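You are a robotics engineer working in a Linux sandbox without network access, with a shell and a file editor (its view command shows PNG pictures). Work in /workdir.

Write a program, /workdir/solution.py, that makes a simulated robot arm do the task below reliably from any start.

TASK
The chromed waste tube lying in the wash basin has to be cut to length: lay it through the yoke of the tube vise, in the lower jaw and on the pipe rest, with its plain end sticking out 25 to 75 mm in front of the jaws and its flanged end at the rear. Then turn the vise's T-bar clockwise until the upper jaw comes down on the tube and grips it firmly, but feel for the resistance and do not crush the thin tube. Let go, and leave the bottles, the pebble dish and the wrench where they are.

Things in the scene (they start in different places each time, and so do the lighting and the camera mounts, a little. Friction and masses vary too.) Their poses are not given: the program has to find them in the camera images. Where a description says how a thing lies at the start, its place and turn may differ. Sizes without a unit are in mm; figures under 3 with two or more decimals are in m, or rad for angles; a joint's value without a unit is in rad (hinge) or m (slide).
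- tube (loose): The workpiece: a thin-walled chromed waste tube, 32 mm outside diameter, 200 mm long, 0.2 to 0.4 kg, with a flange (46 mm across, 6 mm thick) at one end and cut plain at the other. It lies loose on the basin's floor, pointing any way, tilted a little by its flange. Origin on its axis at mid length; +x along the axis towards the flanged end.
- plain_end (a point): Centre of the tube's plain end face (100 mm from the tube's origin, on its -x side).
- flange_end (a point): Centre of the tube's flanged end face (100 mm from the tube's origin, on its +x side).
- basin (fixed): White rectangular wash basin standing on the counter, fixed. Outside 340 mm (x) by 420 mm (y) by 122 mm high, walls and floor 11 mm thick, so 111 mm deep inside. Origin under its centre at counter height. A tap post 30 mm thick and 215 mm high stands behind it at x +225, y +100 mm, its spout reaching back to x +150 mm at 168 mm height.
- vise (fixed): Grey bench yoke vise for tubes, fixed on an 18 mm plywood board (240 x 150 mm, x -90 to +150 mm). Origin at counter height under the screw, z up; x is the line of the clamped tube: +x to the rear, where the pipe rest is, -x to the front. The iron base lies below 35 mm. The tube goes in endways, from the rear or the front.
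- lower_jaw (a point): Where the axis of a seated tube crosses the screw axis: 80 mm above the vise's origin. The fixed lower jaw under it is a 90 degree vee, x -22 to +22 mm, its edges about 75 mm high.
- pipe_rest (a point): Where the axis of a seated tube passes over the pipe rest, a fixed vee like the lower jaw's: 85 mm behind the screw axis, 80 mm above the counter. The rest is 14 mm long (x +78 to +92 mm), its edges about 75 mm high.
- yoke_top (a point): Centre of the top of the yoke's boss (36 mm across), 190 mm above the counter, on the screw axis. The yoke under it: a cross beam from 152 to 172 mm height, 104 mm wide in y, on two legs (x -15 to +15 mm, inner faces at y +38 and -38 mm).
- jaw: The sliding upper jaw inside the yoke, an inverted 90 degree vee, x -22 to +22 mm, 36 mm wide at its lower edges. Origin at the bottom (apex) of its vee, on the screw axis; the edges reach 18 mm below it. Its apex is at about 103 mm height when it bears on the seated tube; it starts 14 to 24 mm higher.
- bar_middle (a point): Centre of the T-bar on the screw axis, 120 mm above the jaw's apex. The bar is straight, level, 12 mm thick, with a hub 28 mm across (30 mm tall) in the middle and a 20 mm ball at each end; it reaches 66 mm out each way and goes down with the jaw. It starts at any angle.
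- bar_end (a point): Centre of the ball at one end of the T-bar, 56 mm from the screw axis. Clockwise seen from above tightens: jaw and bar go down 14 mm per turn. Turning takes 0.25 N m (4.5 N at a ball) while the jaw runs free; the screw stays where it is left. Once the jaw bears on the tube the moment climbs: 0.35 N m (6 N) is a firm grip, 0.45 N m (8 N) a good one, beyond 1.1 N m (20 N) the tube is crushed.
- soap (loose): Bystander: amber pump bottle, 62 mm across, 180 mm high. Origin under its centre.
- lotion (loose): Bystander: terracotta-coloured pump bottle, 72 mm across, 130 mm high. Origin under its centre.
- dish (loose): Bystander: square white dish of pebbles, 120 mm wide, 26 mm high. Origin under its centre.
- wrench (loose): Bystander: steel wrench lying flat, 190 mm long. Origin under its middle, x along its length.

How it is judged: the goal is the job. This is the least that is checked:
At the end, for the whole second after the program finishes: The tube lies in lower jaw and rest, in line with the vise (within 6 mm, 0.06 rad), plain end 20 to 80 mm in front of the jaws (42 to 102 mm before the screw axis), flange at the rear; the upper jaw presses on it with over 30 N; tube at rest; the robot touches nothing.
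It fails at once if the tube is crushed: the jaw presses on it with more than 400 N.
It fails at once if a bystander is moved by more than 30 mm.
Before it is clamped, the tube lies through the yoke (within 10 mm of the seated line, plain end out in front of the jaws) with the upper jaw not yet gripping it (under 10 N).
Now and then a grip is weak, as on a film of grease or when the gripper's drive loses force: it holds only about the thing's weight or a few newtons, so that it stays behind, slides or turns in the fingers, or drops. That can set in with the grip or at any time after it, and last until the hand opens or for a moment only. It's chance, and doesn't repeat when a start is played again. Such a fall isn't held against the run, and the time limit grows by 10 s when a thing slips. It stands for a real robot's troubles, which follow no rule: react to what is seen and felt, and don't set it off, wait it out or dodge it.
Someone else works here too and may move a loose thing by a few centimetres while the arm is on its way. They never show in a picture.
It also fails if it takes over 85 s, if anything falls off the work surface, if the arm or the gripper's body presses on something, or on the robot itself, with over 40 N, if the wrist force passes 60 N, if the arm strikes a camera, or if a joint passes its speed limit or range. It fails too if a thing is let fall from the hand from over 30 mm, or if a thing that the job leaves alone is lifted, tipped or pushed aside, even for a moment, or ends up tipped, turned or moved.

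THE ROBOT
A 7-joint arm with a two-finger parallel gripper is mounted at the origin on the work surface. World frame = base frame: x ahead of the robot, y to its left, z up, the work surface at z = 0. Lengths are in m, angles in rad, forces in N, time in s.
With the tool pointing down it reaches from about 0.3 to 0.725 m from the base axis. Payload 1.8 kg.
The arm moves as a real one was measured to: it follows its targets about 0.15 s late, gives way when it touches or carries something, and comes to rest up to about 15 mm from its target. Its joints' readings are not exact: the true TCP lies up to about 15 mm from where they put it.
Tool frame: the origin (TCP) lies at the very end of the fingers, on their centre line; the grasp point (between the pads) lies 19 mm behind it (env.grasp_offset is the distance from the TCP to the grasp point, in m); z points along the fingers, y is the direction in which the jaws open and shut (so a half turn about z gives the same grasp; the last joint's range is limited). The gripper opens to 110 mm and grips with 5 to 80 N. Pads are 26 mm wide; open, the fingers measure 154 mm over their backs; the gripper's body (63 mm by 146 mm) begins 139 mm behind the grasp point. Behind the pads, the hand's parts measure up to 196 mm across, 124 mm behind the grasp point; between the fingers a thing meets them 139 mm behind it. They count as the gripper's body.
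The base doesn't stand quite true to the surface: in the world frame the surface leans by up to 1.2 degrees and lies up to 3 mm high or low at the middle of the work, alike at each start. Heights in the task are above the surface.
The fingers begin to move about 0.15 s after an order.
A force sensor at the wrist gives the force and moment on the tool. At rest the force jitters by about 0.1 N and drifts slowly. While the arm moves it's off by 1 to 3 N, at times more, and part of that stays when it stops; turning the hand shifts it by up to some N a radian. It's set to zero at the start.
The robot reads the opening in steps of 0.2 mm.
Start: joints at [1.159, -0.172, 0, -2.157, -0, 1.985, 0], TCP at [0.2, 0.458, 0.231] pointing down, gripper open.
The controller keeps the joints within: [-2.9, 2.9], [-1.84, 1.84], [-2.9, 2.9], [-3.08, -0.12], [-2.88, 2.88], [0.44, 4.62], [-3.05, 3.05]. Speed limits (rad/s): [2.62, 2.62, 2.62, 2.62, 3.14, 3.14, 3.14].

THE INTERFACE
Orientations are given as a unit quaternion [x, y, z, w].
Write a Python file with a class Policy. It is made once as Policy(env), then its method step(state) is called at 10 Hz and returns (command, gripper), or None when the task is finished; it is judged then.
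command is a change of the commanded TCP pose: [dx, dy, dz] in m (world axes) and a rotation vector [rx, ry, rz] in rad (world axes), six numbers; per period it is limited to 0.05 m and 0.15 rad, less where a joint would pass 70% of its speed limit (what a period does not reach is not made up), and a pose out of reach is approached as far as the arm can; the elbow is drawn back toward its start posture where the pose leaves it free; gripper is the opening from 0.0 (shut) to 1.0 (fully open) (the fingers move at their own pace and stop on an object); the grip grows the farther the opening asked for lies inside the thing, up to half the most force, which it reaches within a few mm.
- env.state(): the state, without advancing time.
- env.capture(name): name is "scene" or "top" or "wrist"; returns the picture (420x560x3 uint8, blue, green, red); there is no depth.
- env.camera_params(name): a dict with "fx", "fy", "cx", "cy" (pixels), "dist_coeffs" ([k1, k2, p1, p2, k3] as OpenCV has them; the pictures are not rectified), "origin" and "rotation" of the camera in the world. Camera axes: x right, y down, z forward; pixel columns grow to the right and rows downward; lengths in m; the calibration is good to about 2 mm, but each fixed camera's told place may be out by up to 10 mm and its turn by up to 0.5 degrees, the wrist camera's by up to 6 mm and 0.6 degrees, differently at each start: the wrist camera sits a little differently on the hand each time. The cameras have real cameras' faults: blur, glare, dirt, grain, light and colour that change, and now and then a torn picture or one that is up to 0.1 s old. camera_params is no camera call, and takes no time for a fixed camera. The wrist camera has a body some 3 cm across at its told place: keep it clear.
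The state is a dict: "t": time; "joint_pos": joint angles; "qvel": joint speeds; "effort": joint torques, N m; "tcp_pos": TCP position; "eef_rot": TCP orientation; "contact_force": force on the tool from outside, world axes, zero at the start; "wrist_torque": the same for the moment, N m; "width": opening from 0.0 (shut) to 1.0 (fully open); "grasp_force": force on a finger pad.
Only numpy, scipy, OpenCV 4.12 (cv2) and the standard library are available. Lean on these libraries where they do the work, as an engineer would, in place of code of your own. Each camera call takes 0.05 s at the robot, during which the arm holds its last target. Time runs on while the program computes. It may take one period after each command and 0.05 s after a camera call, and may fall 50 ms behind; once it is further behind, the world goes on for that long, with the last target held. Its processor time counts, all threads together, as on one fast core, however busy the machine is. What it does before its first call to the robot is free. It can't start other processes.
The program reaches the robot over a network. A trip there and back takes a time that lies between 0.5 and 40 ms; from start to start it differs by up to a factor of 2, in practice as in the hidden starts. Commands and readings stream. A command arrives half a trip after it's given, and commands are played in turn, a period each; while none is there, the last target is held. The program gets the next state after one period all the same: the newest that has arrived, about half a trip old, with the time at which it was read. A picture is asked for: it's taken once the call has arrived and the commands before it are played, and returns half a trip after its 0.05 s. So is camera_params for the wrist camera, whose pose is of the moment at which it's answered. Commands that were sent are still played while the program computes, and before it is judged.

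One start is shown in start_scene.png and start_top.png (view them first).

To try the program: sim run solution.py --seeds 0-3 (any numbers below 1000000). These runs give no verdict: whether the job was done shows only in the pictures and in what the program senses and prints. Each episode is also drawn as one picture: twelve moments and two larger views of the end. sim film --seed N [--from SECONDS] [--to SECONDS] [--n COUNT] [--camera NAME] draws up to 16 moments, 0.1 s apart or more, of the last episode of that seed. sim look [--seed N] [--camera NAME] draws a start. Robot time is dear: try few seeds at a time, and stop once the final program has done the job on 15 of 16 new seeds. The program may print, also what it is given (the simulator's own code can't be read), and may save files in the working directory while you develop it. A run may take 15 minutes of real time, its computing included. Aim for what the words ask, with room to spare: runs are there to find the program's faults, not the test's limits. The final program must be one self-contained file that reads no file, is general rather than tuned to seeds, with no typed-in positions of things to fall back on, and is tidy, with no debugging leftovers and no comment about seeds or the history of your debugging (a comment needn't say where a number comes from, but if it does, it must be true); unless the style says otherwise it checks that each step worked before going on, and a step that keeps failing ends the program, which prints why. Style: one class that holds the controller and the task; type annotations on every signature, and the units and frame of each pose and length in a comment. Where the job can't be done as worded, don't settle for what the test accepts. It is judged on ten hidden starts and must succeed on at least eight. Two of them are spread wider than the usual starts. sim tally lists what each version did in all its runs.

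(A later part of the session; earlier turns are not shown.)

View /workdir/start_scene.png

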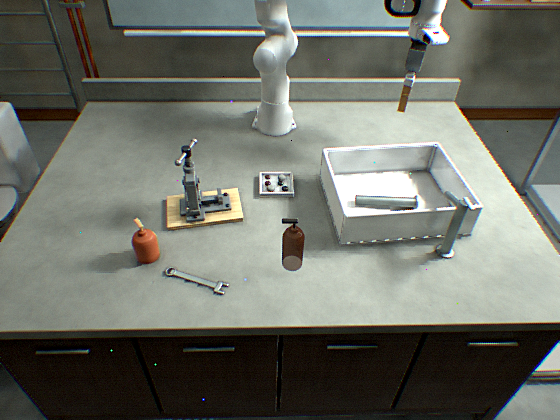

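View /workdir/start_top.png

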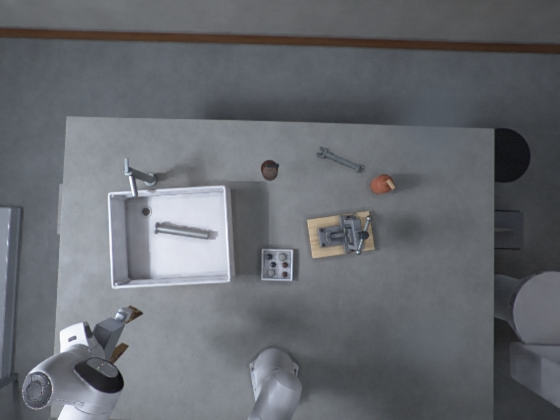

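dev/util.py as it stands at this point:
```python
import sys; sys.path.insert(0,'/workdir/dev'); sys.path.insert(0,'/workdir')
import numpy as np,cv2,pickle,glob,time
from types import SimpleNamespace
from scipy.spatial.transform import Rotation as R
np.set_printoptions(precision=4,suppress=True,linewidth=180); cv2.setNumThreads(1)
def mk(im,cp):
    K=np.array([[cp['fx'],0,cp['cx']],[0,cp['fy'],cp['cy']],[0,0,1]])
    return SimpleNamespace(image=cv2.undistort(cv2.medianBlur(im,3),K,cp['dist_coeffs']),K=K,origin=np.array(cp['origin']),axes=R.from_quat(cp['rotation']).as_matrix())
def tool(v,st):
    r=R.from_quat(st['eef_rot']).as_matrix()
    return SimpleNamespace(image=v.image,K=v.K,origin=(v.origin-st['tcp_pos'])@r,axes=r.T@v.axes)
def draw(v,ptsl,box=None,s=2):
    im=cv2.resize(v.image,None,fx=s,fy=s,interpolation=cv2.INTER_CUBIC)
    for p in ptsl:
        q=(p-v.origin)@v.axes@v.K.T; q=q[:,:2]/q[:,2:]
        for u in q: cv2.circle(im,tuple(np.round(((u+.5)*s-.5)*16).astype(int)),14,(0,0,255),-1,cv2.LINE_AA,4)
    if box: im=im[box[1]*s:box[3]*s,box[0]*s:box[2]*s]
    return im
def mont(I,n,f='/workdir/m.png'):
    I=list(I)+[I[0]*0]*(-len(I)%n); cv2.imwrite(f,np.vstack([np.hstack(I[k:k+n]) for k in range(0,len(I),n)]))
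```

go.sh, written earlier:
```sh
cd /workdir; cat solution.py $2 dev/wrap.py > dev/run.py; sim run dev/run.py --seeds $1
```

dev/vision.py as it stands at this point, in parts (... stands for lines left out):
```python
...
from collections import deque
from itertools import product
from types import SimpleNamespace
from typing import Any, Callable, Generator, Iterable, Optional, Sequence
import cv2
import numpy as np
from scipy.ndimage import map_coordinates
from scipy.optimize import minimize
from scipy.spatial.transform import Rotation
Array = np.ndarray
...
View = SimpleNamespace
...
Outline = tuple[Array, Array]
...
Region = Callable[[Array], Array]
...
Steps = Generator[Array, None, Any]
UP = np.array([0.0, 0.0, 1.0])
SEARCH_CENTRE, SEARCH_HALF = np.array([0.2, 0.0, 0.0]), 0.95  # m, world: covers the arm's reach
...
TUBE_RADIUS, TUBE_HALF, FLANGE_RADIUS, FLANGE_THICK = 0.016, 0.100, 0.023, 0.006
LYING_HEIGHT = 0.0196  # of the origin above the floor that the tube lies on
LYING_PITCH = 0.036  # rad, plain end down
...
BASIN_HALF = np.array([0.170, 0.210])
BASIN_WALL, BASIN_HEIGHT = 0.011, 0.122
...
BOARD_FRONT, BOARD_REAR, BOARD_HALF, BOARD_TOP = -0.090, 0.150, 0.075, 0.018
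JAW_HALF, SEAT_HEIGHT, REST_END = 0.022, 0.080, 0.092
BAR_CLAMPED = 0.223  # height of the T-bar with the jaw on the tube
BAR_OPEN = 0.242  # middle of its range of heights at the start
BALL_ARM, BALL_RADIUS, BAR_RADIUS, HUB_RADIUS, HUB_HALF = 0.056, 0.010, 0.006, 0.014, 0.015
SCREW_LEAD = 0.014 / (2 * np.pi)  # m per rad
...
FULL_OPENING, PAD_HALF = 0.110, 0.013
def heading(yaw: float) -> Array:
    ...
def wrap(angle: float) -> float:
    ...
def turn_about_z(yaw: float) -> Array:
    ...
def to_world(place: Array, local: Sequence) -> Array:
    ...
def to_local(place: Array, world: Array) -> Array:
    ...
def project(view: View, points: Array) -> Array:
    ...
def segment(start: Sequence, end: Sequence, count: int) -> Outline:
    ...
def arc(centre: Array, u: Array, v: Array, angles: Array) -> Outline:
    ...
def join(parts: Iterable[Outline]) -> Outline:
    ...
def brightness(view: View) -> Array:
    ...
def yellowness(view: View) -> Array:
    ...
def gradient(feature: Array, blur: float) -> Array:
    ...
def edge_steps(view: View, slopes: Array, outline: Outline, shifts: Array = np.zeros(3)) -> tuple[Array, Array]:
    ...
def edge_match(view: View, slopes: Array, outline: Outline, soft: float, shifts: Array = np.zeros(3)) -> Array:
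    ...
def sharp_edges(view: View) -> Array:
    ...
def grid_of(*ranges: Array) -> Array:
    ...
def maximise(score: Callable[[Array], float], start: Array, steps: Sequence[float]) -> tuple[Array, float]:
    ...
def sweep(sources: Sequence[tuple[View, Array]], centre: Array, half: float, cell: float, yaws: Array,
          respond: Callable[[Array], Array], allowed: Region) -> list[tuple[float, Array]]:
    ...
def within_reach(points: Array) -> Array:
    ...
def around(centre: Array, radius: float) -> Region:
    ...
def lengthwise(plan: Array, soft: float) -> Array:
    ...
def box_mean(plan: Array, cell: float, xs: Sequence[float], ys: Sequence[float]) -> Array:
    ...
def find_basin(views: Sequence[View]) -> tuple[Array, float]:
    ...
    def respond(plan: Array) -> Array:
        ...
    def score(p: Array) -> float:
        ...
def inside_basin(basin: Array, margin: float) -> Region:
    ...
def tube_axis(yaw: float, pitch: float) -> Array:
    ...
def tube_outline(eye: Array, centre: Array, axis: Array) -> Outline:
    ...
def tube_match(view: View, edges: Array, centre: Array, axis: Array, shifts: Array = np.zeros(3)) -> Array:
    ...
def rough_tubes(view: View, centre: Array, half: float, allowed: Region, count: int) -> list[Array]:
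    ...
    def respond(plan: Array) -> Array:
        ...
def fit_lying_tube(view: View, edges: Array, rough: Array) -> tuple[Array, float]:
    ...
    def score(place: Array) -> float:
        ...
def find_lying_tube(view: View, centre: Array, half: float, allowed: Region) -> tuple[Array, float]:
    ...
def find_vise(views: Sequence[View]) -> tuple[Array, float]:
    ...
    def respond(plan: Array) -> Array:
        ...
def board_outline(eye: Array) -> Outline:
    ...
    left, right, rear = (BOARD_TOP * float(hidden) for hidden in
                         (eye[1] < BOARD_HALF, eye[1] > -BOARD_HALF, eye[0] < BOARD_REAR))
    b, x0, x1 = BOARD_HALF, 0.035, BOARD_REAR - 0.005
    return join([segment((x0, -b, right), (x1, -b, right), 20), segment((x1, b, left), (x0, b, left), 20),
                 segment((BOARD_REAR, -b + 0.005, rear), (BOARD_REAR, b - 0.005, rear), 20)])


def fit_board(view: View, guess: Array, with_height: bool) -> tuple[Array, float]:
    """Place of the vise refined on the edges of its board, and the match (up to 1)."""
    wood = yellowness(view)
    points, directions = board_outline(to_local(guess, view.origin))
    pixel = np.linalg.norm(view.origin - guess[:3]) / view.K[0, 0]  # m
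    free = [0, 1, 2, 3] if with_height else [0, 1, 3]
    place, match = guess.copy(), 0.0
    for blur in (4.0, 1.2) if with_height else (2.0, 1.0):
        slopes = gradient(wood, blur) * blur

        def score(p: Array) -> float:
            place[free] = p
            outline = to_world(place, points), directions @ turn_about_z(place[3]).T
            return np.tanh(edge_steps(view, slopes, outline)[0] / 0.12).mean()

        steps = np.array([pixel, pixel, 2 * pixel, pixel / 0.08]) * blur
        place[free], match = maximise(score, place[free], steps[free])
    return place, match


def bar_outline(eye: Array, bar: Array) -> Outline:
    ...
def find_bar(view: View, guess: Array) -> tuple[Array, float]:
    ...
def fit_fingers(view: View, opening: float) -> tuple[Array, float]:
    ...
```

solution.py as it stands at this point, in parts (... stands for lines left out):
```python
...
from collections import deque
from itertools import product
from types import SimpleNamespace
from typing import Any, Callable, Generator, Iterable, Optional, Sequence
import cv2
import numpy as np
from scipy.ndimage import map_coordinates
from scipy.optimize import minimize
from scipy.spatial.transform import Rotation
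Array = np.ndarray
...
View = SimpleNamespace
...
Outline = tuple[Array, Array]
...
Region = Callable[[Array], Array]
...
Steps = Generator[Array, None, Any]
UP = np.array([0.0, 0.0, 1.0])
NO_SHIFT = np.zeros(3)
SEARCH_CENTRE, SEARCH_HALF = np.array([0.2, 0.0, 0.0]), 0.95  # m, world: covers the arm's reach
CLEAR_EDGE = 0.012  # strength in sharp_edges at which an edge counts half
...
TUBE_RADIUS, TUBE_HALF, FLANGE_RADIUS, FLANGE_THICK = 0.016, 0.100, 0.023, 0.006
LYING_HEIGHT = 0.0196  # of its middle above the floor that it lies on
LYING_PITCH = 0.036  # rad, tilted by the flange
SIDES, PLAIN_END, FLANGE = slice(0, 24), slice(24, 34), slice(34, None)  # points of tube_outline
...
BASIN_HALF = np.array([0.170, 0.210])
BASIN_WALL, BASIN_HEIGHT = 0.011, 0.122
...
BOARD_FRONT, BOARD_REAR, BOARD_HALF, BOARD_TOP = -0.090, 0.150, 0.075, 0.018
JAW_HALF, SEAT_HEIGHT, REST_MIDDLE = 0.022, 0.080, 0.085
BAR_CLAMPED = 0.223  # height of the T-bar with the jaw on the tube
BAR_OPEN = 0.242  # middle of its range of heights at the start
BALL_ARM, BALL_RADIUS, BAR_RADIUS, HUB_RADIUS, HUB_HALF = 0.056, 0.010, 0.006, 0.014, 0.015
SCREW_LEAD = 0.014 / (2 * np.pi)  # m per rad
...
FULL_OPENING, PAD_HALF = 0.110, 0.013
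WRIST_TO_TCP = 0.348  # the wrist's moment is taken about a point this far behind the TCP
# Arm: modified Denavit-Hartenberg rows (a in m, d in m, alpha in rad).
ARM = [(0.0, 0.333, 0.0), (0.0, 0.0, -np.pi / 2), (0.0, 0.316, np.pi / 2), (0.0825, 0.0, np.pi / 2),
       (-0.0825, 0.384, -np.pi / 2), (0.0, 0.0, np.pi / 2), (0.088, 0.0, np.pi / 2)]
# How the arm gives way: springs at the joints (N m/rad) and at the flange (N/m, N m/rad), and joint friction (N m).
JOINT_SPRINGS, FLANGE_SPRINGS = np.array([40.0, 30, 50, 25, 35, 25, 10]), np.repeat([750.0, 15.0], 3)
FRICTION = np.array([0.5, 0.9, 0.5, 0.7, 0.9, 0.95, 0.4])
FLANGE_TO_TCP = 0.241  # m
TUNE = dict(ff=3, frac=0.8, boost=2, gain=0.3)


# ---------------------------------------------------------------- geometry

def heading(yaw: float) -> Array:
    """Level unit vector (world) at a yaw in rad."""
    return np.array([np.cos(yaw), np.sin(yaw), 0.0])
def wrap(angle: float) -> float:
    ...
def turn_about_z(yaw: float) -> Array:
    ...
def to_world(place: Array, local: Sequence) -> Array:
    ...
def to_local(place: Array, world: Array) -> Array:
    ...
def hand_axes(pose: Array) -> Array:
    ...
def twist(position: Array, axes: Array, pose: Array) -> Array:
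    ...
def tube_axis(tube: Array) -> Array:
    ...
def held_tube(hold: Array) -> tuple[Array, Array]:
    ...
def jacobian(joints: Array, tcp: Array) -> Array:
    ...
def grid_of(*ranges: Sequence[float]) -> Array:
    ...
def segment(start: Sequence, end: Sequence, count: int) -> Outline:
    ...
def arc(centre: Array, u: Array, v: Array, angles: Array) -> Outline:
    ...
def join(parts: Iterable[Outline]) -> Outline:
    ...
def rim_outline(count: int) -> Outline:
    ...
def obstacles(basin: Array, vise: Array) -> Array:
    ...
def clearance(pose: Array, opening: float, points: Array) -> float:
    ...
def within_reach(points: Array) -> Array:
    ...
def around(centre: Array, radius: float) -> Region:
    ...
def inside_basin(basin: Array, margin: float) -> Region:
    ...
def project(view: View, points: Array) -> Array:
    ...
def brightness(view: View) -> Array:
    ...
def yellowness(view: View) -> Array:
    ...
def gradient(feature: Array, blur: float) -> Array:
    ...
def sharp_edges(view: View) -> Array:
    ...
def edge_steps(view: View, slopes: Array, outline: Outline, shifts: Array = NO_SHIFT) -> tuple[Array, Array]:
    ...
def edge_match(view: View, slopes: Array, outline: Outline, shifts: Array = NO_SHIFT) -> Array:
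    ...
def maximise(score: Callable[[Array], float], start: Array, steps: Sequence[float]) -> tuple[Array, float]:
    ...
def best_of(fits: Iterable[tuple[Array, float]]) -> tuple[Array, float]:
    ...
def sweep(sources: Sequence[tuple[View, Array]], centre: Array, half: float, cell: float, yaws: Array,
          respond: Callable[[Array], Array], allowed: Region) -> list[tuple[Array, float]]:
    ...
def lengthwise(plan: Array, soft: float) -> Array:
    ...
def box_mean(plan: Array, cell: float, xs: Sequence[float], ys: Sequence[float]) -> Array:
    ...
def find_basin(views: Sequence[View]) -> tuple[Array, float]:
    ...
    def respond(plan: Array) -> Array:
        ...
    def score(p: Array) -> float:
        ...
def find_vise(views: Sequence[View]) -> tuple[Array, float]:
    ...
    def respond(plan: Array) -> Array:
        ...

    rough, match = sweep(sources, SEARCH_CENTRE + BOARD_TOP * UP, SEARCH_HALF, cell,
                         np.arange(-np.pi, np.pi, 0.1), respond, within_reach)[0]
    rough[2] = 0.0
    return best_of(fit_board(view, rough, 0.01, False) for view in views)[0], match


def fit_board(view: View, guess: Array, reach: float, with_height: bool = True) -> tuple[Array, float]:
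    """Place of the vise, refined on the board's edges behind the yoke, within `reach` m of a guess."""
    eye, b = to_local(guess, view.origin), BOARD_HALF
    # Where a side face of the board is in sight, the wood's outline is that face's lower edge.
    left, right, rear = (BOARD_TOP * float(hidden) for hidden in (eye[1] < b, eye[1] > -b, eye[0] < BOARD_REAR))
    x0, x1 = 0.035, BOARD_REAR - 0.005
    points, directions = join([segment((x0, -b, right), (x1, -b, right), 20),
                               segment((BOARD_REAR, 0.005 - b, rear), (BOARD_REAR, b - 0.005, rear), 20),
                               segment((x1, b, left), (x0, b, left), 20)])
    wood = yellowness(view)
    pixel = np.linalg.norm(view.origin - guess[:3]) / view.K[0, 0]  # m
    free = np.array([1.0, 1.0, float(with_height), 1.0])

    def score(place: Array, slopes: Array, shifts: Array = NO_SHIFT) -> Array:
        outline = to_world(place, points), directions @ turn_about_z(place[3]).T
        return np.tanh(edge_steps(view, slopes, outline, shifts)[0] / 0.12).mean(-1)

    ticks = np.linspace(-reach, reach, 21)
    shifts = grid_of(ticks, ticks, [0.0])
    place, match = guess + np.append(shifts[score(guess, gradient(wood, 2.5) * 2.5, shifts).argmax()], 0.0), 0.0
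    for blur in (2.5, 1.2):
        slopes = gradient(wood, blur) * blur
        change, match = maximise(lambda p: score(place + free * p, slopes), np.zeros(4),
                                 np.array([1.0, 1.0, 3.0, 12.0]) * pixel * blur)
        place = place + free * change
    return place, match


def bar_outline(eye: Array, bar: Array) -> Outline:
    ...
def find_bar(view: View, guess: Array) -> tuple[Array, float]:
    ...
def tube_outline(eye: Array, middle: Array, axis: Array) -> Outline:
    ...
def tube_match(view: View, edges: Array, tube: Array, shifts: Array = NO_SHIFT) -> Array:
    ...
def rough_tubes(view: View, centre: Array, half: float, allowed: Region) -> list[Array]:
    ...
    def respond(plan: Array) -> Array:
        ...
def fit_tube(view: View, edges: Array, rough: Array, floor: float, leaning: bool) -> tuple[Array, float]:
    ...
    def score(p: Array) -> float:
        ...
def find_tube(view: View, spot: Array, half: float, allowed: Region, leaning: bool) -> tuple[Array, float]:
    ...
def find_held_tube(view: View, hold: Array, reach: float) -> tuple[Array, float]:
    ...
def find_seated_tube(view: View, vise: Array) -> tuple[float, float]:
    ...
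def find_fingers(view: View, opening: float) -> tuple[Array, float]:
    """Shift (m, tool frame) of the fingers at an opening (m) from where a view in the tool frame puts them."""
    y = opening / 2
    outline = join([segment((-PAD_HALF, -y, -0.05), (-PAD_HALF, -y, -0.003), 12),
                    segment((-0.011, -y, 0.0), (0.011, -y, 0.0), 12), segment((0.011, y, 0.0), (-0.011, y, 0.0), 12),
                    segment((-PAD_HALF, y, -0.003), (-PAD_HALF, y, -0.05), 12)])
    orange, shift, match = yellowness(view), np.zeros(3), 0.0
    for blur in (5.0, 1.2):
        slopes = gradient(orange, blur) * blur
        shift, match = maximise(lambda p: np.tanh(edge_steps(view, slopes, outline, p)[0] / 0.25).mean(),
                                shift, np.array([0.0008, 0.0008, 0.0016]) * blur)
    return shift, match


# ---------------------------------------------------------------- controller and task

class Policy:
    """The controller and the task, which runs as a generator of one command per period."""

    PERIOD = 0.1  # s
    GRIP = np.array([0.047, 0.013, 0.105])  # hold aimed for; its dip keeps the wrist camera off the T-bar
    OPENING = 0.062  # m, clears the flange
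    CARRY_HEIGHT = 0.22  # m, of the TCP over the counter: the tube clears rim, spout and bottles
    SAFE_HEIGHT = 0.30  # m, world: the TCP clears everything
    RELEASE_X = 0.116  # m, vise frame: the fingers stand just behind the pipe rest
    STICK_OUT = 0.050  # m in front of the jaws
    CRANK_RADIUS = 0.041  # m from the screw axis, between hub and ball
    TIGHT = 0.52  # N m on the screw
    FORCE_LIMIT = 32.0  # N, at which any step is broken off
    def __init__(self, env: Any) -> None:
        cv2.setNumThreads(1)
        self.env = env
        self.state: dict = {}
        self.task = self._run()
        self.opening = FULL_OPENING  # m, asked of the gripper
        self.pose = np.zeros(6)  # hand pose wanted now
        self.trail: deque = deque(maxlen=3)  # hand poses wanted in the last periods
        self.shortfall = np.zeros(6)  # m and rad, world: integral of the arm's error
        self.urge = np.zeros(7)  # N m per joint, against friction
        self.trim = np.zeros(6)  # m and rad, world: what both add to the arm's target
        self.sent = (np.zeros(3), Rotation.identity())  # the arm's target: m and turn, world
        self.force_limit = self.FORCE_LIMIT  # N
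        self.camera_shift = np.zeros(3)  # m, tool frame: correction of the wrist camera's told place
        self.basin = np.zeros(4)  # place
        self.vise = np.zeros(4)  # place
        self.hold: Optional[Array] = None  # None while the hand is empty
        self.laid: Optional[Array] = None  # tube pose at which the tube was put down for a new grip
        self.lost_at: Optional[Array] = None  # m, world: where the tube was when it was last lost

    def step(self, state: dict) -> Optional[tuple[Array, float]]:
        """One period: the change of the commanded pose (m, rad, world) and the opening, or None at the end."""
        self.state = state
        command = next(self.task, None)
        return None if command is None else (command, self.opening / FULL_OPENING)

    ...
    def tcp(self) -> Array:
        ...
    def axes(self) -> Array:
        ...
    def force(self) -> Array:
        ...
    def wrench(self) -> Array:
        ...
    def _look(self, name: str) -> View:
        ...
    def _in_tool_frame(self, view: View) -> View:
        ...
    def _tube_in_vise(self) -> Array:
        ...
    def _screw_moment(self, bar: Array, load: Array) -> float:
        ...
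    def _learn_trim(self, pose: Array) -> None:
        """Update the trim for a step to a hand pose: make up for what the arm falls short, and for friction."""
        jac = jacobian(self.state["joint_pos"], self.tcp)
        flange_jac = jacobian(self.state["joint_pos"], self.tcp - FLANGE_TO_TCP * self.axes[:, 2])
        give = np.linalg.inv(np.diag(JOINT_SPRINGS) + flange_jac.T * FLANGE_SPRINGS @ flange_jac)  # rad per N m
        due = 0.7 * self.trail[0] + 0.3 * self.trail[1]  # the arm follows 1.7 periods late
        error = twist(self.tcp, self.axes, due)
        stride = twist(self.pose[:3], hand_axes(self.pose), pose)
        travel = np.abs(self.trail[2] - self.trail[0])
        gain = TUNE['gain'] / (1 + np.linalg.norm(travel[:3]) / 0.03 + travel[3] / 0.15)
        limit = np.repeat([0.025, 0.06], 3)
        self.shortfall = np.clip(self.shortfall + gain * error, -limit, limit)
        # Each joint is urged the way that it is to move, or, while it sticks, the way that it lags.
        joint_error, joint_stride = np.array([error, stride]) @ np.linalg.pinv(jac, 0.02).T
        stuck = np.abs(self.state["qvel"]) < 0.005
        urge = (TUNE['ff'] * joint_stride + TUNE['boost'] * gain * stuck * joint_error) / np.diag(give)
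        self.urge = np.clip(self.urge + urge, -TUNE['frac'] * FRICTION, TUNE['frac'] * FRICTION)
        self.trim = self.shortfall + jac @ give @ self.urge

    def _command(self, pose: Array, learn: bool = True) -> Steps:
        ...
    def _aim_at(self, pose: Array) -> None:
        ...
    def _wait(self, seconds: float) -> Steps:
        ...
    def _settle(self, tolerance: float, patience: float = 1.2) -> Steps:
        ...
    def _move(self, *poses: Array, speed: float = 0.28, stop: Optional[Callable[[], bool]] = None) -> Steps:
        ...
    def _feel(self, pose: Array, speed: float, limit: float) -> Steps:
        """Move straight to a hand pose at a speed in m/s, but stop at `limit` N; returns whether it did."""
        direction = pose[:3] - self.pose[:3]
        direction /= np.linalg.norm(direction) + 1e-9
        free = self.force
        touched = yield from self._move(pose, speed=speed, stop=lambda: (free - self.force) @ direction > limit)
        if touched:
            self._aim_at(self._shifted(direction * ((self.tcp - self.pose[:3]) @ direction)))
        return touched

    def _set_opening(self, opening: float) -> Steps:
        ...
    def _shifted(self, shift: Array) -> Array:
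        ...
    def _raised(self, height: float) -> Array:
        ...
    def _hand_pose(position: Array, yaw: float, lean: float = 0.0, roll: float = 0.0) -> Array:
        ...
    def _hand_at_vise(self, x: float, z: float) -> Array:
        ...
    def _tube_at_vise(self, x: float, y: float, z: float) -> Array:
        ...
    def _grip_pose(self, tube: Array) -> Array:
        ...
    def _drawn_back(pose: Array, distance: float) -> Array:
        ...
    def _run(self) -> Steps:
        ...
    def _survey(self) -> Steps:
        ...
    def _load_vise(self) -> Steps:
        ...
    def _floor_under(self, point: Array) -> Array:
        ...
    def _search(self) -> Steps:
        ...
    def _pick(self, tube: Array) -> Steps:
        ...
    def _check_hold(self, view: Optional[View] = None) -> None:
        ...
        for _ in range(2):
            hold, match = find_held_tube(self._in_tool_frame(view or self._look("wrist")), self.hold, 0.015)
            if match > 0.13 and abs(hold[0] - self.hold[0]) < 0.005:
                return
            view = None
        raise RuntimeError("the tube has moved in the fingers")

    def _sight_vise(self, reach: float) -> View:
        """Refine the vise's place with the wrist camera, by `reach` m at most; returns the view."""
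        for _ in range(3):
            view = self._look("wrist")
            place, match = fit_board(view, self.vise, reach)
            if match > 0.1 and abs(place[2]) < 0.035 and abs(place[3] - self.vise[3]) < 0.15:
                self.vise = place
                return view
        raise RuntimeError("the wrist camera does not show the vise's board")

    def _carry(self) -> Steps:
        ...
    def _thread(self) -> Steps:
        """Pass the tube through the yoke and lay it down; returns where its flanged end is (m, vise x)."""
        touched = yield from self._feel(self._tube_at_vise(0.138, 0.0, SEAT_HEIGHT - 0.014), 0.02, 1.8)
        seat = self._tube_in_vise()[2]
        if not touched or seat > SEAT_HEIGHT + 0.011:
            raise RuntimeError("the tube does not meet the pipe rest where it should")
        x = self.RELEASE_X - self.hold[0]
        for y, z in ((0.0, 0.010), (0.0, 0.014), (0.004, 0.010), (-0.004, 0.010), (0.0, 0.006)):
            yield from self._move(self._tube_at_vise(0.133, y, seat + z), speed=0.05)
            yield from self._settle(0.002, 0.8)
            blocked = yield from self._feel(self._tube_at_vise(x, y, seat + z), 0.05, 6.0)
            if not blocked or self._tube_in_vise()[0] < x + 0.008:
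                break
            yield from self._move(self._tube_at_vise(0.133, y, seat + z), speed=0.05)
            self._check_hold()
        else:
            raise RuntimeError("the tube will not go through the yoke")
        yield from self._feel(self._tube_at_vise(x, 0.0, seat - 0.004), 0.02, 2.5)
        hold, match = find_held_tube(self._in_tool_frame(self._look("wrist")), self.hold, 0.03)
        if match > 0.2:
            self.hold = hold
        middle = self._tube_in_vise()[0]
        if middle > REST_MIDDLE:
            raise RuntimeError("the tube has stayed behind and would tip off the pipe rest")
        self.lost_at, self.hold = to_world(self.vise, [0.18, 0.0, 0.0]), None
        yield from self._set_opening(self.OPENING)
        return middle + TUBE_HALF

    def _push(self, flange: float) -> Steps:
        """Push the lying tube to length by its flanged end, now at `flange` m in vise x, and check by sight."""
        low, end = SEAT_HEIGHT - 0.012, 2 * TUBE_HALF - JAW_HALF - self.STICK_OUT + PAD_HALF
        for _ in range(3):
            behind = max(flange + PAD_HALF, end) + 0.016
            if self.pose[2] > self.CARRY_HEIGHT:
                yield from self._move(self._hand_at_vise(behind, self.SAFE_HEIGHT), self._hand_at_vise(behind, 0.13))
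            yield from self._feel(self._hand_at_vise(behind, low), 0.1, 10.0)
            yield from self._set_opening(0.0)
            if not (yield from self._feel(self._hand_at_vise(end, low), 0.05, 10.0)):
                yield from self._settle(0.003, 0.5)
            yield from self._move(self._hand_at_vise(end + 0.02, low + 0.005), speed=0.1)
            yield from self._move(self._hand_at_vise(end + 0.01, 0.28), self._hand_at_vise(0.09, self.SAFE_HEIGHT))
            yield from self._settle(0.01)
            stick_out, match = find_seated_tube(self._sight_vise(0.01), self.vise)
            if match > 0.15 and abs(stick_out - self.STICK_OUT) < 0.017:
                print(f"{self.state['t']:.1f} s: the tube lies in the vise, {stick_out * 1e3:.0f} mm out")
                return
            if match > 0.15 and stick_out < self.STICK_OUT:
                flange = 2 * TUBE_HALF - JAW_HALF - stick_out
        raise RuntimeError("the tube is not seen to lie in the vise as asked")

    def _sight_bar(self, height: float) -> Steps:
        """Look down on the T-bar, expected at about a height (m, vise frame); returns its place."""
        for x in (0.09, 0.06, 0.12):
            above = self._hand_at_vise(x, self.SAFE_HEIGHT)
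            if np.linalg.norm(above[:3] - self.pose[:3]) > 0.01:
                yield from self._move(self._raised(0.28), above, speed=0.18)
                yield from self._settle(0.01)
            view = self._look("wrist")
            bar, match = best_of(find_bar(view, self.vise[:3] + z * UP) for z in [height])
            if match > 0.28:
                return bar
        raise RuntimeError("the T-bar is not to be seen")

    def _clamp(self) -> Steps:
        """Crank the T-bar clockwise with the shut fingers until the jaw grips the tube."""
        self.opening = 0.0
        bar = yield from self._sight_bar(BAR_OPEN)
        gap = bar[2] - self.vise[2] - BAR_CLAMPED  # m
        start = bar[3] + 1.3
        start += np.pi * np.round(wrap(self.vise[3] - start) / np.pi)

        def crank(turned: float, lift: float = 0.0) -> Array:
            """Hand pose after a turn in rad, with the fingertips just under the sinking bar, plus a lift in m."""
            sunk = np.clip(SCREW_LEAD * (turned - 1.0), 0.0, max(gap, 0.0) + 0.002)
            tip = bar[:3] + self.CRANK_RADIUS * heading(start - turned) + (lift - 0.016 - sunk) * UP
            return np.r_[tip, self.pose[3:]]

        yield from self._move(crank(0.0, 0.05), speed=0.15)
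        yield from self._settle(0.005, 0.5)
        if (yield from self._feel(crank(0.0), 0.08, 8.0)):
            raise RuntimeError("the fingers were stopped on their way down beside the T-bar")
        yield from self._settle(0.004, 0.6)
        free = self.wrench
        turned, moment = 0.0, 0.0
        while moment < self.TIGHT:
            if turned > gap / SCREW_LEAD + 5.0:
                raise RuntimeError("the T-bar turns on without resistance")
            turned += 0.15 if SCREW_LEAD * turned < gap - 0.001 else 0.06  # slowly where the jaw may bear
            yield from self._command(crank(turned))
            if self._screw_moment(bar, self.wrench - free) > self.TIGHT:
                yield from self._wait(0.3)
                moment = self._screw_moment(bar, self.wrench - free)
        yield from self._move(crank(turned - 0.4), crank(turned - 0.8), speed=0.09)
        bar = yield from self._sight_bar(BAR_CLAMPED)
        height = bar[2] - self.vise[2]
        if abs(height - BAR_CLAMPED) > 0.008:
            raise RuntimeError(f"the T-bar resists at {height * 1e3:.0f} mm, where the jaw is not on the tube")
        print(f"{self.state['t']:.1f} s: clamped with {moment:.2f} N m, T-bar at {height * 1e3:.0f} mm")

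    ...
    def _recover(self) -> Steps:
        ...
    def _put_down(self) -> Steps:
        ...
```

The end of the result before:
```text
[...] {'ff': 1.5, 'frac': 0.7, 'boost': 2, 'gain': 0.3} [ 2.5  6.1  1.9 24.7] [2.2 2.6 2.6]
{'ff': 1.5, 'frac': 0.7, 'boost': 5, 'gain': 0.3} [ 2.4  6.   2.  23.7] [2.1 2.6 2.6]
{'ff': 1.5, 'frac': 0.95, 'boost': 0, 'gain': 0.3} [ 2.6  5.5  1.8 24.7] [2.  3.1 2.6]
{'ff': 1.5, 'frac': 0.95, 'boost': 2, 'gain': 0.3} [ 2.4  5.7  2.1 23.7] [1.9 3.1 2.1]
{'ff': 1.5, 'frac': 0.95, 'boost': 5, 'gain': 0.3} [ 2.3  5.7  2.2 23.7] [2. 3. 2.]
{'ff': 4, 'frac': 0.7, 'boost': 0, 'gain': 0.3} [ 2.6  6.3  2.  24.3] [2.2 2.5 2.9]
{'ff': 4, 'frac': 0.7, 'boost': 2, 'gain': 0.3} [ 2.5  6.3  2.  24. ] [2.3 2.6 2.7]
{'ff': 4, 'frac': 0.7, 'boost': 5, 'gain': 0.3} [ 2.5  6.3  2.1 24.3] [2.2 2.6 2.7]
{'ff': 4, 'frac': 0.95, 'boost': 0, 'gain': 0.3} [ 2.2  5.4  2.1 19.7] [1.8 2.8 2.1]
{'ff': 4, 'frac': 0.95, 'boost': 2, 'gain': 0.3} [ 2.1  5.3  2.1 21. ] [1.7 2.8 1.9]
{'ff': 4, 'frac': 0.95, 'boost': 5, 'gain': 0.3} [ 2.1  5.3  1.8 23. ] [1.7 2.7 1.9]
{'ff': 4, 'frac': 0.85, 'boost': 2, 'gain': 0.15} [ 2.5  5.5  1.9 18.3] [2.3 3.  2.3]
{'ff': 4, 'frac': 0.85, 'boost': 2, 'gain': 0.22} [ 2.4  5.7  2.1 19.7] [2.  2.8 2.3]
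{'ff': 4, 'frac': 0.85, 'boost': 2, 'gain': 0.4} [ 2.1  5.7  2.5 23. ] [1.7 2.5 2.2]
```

```bash
cd /workdir; python3 - <<'E'
s=open('solution.py').read()
s=s.replace("\nTUNE = dict(ff=3, frac=0.8, boost=2, gain=0.3)","")
s=s.replace("TUNE['gain']","0.3").replace("TUNE['ff']","4").replace("TUNE['boost']","2").replace("-TUNE['frac'] * FRICTION, TUNE['frac'] * FRICTION","-FRICTION, FRICTION")
s=s.replace("FRICTION = np.array([0.5, 0.9, 0.5, 0.7, 0.9, 0.95, 0.4])","FRICTION = np.array([0.45, 0.85, 0.45, 0.65, 0.85, 0.9, 0.38])")
s=s.replace("        free = self.force\n","        free = np.mean(self.forces, axis=0)\n")
s=s.replace("        self.state = state\n        command","        self.state = state\n        self.forces.append(self.force)\n        command")
s=s.replace("        self.task = self._run()\n","        self.forces: deque = deque(maxlen=3)  # N, world: on the tool in the last periods\n        self.task = self._run()\n")
s=s.replace("0.02, 1.8)","0.02, 2.2)")
open('solution.py','w').write(s)
E
mv dev/d/run_* dev/old; bash dev/go.sh 10-12
```

```text
seed 10: ran (63.51 s, 2.3 s of it while the program computed)
  peaks (forces smoothed over 0.04 s; joint_speed as a share of its limit): {'wrist_N': 17.1, 'joint_speed': 0.49}
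  printed:
       # 0.000 find_basin [ 0.4885  0.2797  0.     -0.0266] 0.628
       # 0.000 fit_board [ 0.5562 -0.2543  0.      1.3756] 0.447
       # 0.000 fit_board [ 0.5609 -0.2487  0.      1.3715] 0.586
       # 0.000 find_vise [ 0.5609 -0.2487  0.      1.3715] 0.558
       # 0.733 find_fingers [-0.0022 -0.0041  0.0034] 0.211
       # 2.783 find_tube [ 0.4906  0.319   0.0406 -1.0648  0.036 ] 0.327
       # 6.408 find_tube [ 0.4875  0.3219  0.0386 -1.0614  0.036 ] 0.406
       # 7.983 feel False err [0.0004 0.0001 0.002 ] [-0.  -1.8 -0.2] 
       # 8.633 find_held_tube [0.0485 0.013  0.1045] 0.271
       # 9.792 find_held_tube [0.0475 0.013  0.1045] 0.388
       # 13.342 fit_board [ 0.5603 -0.2587  0.0148  1.3496] 0.331
       # 13.342 find_held_tube [0.0485 0.013  0.1045] 0.399
       # 15.200 fit_board [ 0.5622 -0.2574  0.0123  1.3535] 0.347
       # 15.200 find_held_tube [0.048  0.013  0.1045] 0.350
       # 16.600 feel True err [-0.0009  0.0014  0.0115] [ 0.8  0.5 -1. ] [0.1392 0.0013 0.0775]
       # 19.300 feel False err [ 0.0011  0.0034 -0.0001] [ 1.2 -0.6 -3. ] [ 0.071  -0.0004  0.0872]
       # 20.200 feel True err [-0.0004 -0.0001  0.0035] [ 2.1 -0.   0.6] [0.0674 0.0001 0.0771]
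       # 20.250 find_held_tube [0.0495 0.013  0.1045] 0.309
       # 21.750 feel False err [-0.0039 -0.0065  0.0013] [ 2.1  1.  -1.4] 
       # 23.550 feel False err [ 0.0041  0.005  -0.0012] [ 1.9 -0.2  0.7] 
       # 26.608 fit_board [ 0.5615 -0.2661  0.0201  1.3415] 0.286
       # 26.608 find_seated_tube 0.047 0.434
    26.6 s: the tube lies in the vise, 47 mm out
       # 27.417 find_bar [ 0.5621 -0.2595  0.2526  1.8983] 0.520
       # 29.950 feel False err [-0.0009  0.0012  0.003 ] [ 1.4  0.1 -0.3] 
    41.8 s: the T-bar turns on without resistance
       # 44.108 find_bar [ 0.5657 -0.2636  0.2548  2.9611] 0.309
       # 46.125 feel False err [-0.0009  0.0027  0.0049] [ 2.1 -1.  -1.2] 
       # 56.575 find_bar [ 0.5623 -0.2596  0.2338  2.8787] 0.515
    56.6 s: the T-bar resists at 214 mm, where the jaw is not on the tube
       # 57.667 find_bar [ 0.5621 -0.2602  0.2337  2.8763] 0.536
       # 59.708 feel False err [0.0001 0.0004 0.0036] [ 2.3 -0.3 -0.6] 
    61.2 s: the T-bar turns on without resistance
    Giving up: clamp went wrong 3 times, for the reasons above.
       # /workdir/dev/d/run_1799215355702.pk
seed 11: ran (41.69 s, 1.49 s of it while the program computed)
  peaks (forces smoothed over 0.04 s; joint_speed as a share of its limit): {'wrist_N': 16.77, 'joint_speed': 0.47}
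  printed:
       # 0.000 find_basin [ 0.5032  0.2929  0.     -0.0857] 0.440
       # 0.000 fit_board [ 0.46   -0.2067  0.      1.325 ] 0.164
       # 0.000 fit_board [ 0.4587 -0.2193  0.      1.312 ] 0.670
       # 0.000 find_vise [ 0.4587 -0.2193  0.      1.312 ] 0.319
       # 0.775 find_fingers [-0.0036  0.0022  0.0027] 0.207
       # 2.825 find_tube [ 0.5399  0.3069  0.0446 -0.0331  0.036 ] 0.446
       # 6.883 find_tube [ 0.538   0.315   0.0398 -0.0285  0.036 ] 0.536
       # 8.533 feel False err [0.0004 0.0003 0.0021] [ 1.1  0.7 -0.9] 
       # 9.183 find_held_tube [0.049  0.0123 0.1029] 0.461
       # 10.342 find_held_tube [0.049  0.0123 0.1029] 0.508
       # 14.592 fit_board [ 0.4635 -0.2065  0.0131  1.2512] 0.388
       # 14.592 find_held_tube [0.0485 0.0123 0.1029] 0.385
       # 16.150 fit_board [ 0.473  -0.2054  0.0104  1.2838] 0.371
       # 16.150 find_held_tube [0.048  0.0123 0.1029] 0.406
       # 17.450 feel True err [0.0009 0.0018 0.0137] [0.5 1.5 0.1] [0.1399 0.0002 0.0794]
       # 19.650 feel False err [ 0.0008  0.0028 -0.0001] [ 0.7  0.9 -2.1] [0.0699 0.     0.0893]
       # 20.550 feel True err [ 0.001  -0.001   0.0037] [0.4 2.5 3.1] [ 0.0663 -0.0014  0.0791]
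       # 20.600 find_held_tube [0.048  0.0123 0.1029] 0.342
       # 22.100 feel False err [-0.0009 -0.0054  0.0001] [-0.6  1.8  0.2] 
       # 24.000 feel False err [-0.0011  0.0024  0.0005] [ 0.1  2.1 -0.3] 
       # 26.858 fit_board [ 0.4709 -0.2116  0.0128  1.2746] 0.331
       # 26.858 find_seated_tube 0.049 0.265
    26.9 s: the tube lies in the vise, 49 mm out
       # 26.975 find_bar [ 0.4729 -0.2084  0.2517  1.4388] 0.453
       # 29.308 feel False err [-0.0004 -0.0003  0.0033] [ 0.8  2.  -0.9] 
       # 40.167 find_bar [ 0.4728 -0.2087  0.2337  2.8289] 0.523
    40.2 s: clamped with 0.52 N m, T-bar at 221 mm
       # /workdir/dev/d/run_1799215338880.pk
seed 12: ran (45.55 s, 1.86 s of it while the program computed)
  peaks (forces smoothed over 0.04 s; joint_speed as a share of its limit): {'wrist_N': 16.36, 'joint_speed': 0.46}
  printed:
       # 0.000 find_basin [ 0.4882  0.3247  0.     -0.0356] 0.602
       # 0.000 fit_board [ 0.4928 -0.2547  0.      1.3816] 0.465
       # 0.000 fit_board [ 0.5062 -0.264   0.      1.3903] 0.624
       # 0.000 find_vise [ 0.5062 -0.264   0.      1.3903] 0.610
       # 0.750 find_fingers [ 0.0027 -0.0009 -0.0041] 0.247
       # 2.700 find_tube [0.5105 0.3625 0.0383 0.2028 0.036 ] 0.380
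       # 7.192 find_tube [0.5081 0.3675 0.038  0.2094 0.036 ] 0.424
       # 8.767 feel False err [0.0004 0.0003 0.0023] [ 0.8  0.4 -0.8] 
       # 9.417 find_held_tube [0.0495 0.0124 0.1034] 0.240
       # 10.575 find_held_tube [0.0495 0.0124 0.1034] 0.520
       # 15.025 fit_board [ 0.4958 -0.2647  0.0135  1.3576] 0.401
       # 15.025 find_held_tube [0.049  0.0124 0.1034] 0.380
       # 16.675 fit_board [ 0.4982 -0.263   0.0104  1.3682] 0.389
       # 16.675 find_held_tube [0.049  0.0124 0.1034] 0.323
       # 17.975 feel True err [-0.0006  0.001   0.0122] [ 0.4  0.6 -0.3] [0.1389 0.0009 0.0782]
       # 20.675 feel False err [ 0.0023  0.0034 -0.0003] [ 0.8  0.3 -2.2] [ 0.0703 -0.0016  0.0879]
       # 21.575 feel True err [-0.0005 -0.0011  0.0037] [1.3 0.1 1.1] [ 0.0653 -0.0001  0.0782]
       # 21.633 find_held_tube [0.048  0.0124 0.1034] 0.300
       # 23.133 feel False err [-0.0019 -0.0052  0.0012] [0.1 1.5 0.3] 
       # 24.933 feel False err [ 0.0019  0.0056 -0.0002] [ 1.   1.4 -0.6] 
       # 27.783 fit_board [ 0.4979 -0.2701  0.0135  1.3561] 0.405
       # 27.783 find_seated_tube 0.048 0.406
    27.8 s: the tube lies in the vise, 48 mm out
       # 27.908 find_bar [ 0.497  -0.2656  0.2553  0.8765] 0.384
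       # 30.042 feel False err [-0.0004  0.      0.0033] [ 1.4  1.1 -1. ] 
       # 43.992 find_bar [ 0.4971 -0.2667  0.2309  2.9082] 0.400
    44.0 s: clamped with 0.59 N m, T-bar at 217 mm
       # /workdir/dev/d/run_1799215343025.pk
seed 10 drawn, picture: /workdir/pics/film_38_10.png
seed 11 drawn, picture: /workdir/pics/film_38_11.png
seed 12 drawn, picture: /workdir/pics/film_38_12.png
3 run
```

```bash
cd /workdir; cat > dev/mom.py <<'E'
from util import *
I=[]
for f in sorted(glob.glob('/workdir/dev/d/run_*'))[-int(sys.argv[1]):]:
    M=np.array(pickle.load(open(f,'rb'))[4])
    if not len(M): continue
    im=np.full((300,620,3),255,np.uint8)
    for g in(0,.25,.35,.45,.6,.8): cv2.line(im,(0,int(280-g*300)),(620,int(280-g*300)),(200,200,200))
    w=M[:,8:10]-.348*M[:,11:13]; alt=w[:,0]*M[:,3]-w[:,1]*M[:,2]+M[:,7]
    for y,c in((M[:,1],(0,0,255)),(alt,(255,0,0)),(np.hypot(M[:,8],M[:,9])*20-.8,(0,160,0))):
        cv2.polylines(im,[np.c_[np.arange(len(M))*600/len(M),280-y*300].astype(np.int32)],False,c)
    I.append(im)
mont(I,3)
E
python3 dev/mom.py 3
```

View /workdir/m.png

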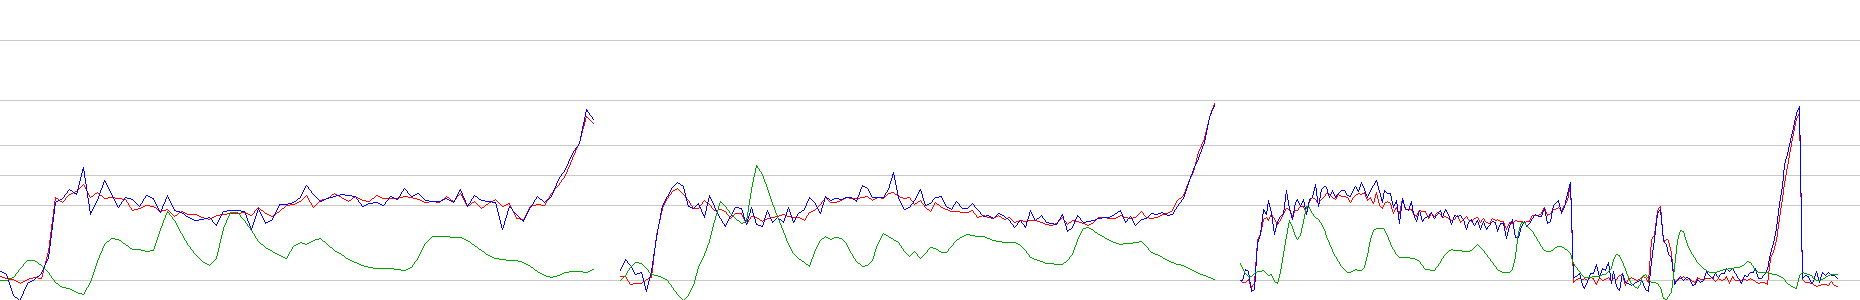

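```bash
cd /workdir; python3 - <<'E'
s=open('solution.py').read()
def rep(a,b):
    global s
    assert a in s,a
    s=s.replace(a,b)
rep('''            raise RuntimeError("the tube does not meet the pipe rest where it should")
''','''            raise RuntimeError("the tube does not meet the pipe rest where it should")
''')
rep('''        yield from self._feel(self._tube_at_vise(x, 0.0, seat - 0.004), 0.02, 2.5)
''','''        yield from self._feel(self._tube_at_vise(x, 0.0, seat - 0.004), 0.02, 2.5)
''')
rep("stick_out, match = find_seated_tube(self._sight_vise(0.01), self.vise)","stick_out, match = find_seated_tube(self._sight_vise(0.012, with_height=False), self.vise)")
rep("def _sight_vise(self, reach: float) -> View:","def _sight_vise(self, reach: float, with_height: bool = True) -> View:")
rep("fit_board(view, self.vise, reach)","fit_board(view, self.vise, reach, with_height)")
rep("with_height: bool = True) -> tuple[Array, float]","with_height: bool) -> tuple[Array, float]")
rep('''    def _sight_bar(self, height: float) -> Steps:
        """Look down on the T-bar, expected at about a height (m, vise frame); returns its place."""''','''    def _sight_bar(self) -> Steps:
        """Look down on the T-bar; returns its place."""''')
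rep("for z in [height])","for z in (BAR_CLAMPED, BAR_OPEN))")
rep("self._sight_bar(BAR_OPEN)","self._sight_bar()");rep("self._sight_bar(BAR_CLAMPED)","self._sight_bar()")
rep("max(gap, 0.0) + 0.002)","max(gap, 0.0) + 0.004)")
rep("tip = bar[:3] + self.CRANK_RADIUS * heading","radius = self.CRANK_RADIUS + 0.005 * max(1.0 - turned, 0.0)  # well clear of the hub to begin with\n            tip = bar[:3] + radius * heading")
rep("CRANK_RADIUS = 0.041","CRANK_RADIUS = 0.037")
rep("turned > gap / SCREW_LEAD + 5.0","turned > (max(gap, 0.0) + 0.016) / SCREW_LEAD")
rep("0.15 if SCREW_LEAD * turned < gap - 0.001 else 0.06","0.13 if SCREW_LEAD * turned < gap - 0.001 else 0.065")
rep("        yield from self._move(crank(turned - 0.4), crank(turned - 0.8), speed=0.09)","        yield from self._move(crank(turned - 0.4), crank(turned - 0.8), speed=0.09)")
open('solution.py','w').write(s)
E
mv dev/d/run_* dev/old; bash dev/go.sh 14-25 > dev/o1.txt; grep -v "#" dev/o1.txt | grep -v -e printed -e drawn
```

```text
seed 14: ran (38.65 s, 2.35 s of it while the program computed)
  peaks (forces smoothed over 0.04 s; joint_speed as a share of its limit): {'wrist_N': 16.45, 'joint_speed': 0.31}
    22.5 s: the tube lies in the vise, 47 mm out
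    36.9 s: clamped with 0.52 N m, T-bar at 221 mm
seed 15: ran (39.97 s, 2.05 s of it while the program computed)
  peaks (forces smoothed over 0.04 s; joint_speed as a share of its limit): {'wrist_N': 17.76, 'joint_speed': 0.49}
    24.2 s: the tube lies in the vise, 48 mm out
    38.2 s: clamped with 0.63 N m, T-bar at 222 mm
seed 16: ran (58.25 s, 2.52 s of it while the program computed)
  peaks (forces smoothed over 0.04 s; joint_speed as a share of its limit): {'wrist_N': 17.22, 'joint_speed': 0.47}
    13.2 s: the tube has moved in the fingers
    41.6 s: the tube lies in the vise, 47 mm out
    56.4 s: clamped with 0.63 N m, T-bar at 223 mm
seed 17: ran (42.35 s, 2.03 s of it while the program computed)
  peaks (forces smoothed over 0.04 s; joint_speed as a share of its limit): {'wrist_N': 15.79, 'joint_speed': 0.44}
    24.9 s: the tube lies in the vise, 47 mm out
    40.6 s: clamped with 0.54 N m, T-bar at 221 mm
seed 18: ran (39.32 s, 2.21 s of it while the program computed)
  peaks (forces smoothed over 0.04 s; joint_speed as a share of its limit): {'wrist_N': 18.37, 'joint_speed': 0.45}
    25.3 s: the tube lies in the vise, 48 mm out
    37.5 s: clamped with 0.54 N m, T-bar at 222 mm
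seed 19: ran (44.29 s, 2.1 s of it while the program computed)
  peaks (forces smoothed over 0.04 s; joint_speed as a share of its limit): {'wrist_N': 13.98, 'joint_speed': 0.46}
    27.6 s: the tube lies in the vise, 51 mm out
    42.5 s: clamped with 0.59 N m, T-bar at 223 mm
seed 20: ran (42.48 s, 2.38 s of it while the program computed)
  peaks (forces smoothed over 0.04 s; joint_speed as a share of its limit): {'wrist_N': 17.37, 'joint_speed': 0.5}
    25.5 s: the tube lies in the vise, 51 mm out
    40.7 s: clamped with 0.57 N m, T-bar at 223 mm
seed 21: ran (39.78 s, 2.37 s of it while the program computed)
  peaks (forces smoothed over 0.04 s; joint_speed as a share of its limit): {'wrist_N': 15.72, 'joint_speed': 0.44}
    25.9 s: the tube lies in the vise, 47 mm out
    38.0 s: clamped with 0.58 N m, T-bar at 223 mm
seed 22: ran (39.56 s, 2.06 s of it while the program computed)
  peaks (forces smoothed over 0.04 s; joint_speed as a share of its limit): {'wrist_N': 15.66, 'joint_speed': 0.28}
    22.2 s: the tube lies in the vise, 47 mm out
    37.7 s: clamped with 0.54 N m, T-bar at 222 mm
seed 23: ran (45.02 s, 2.02 s of it while the program computed)
  peaks (forces smoothed over 0.04 s; joint_speed as a share of its limit): {'wrist_N': 16.25, 'joint_speed': 0.51}
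    25.3 s: the tube lies in the vise, 36 mm out
    43.2 s: clamped with 0.65 N m, T-bar at 219 mm
seed 24: ran (78.73 s, 1.65 s of it while the program computed)
  peaks (forces smoothed over 0.04 s; joint_speed as a share of its limit): {'wrist_N': 27.12, 'joint_speed': 0.47}
    16.4 s: the wrist camera does not show the vise's board
    31.0 s: the wrist camera does not show the vise's board
    44.1 s: the wrist camera does not show the vise's board
    57.0 s: the wrist camera does not show the vise's board
    70.0 s: the wrist camera does not show the vise's board
    Giving up: load_vise went wrong 5 times, for the reasons above.
seed 25: ran (40.37 s, 2.44 s of it while the program computed)
  peaks (forces smoothed over 0.04 s; joint_speed as a share of its limit): {'wrist_N': 14.47, 'joint_speed': 0.46}
    23.9 s: the tube lies in the vise, 50 mm out
    38.6 s: clamped with 0.59 N m, T-bar at 221 mm
12 run
```

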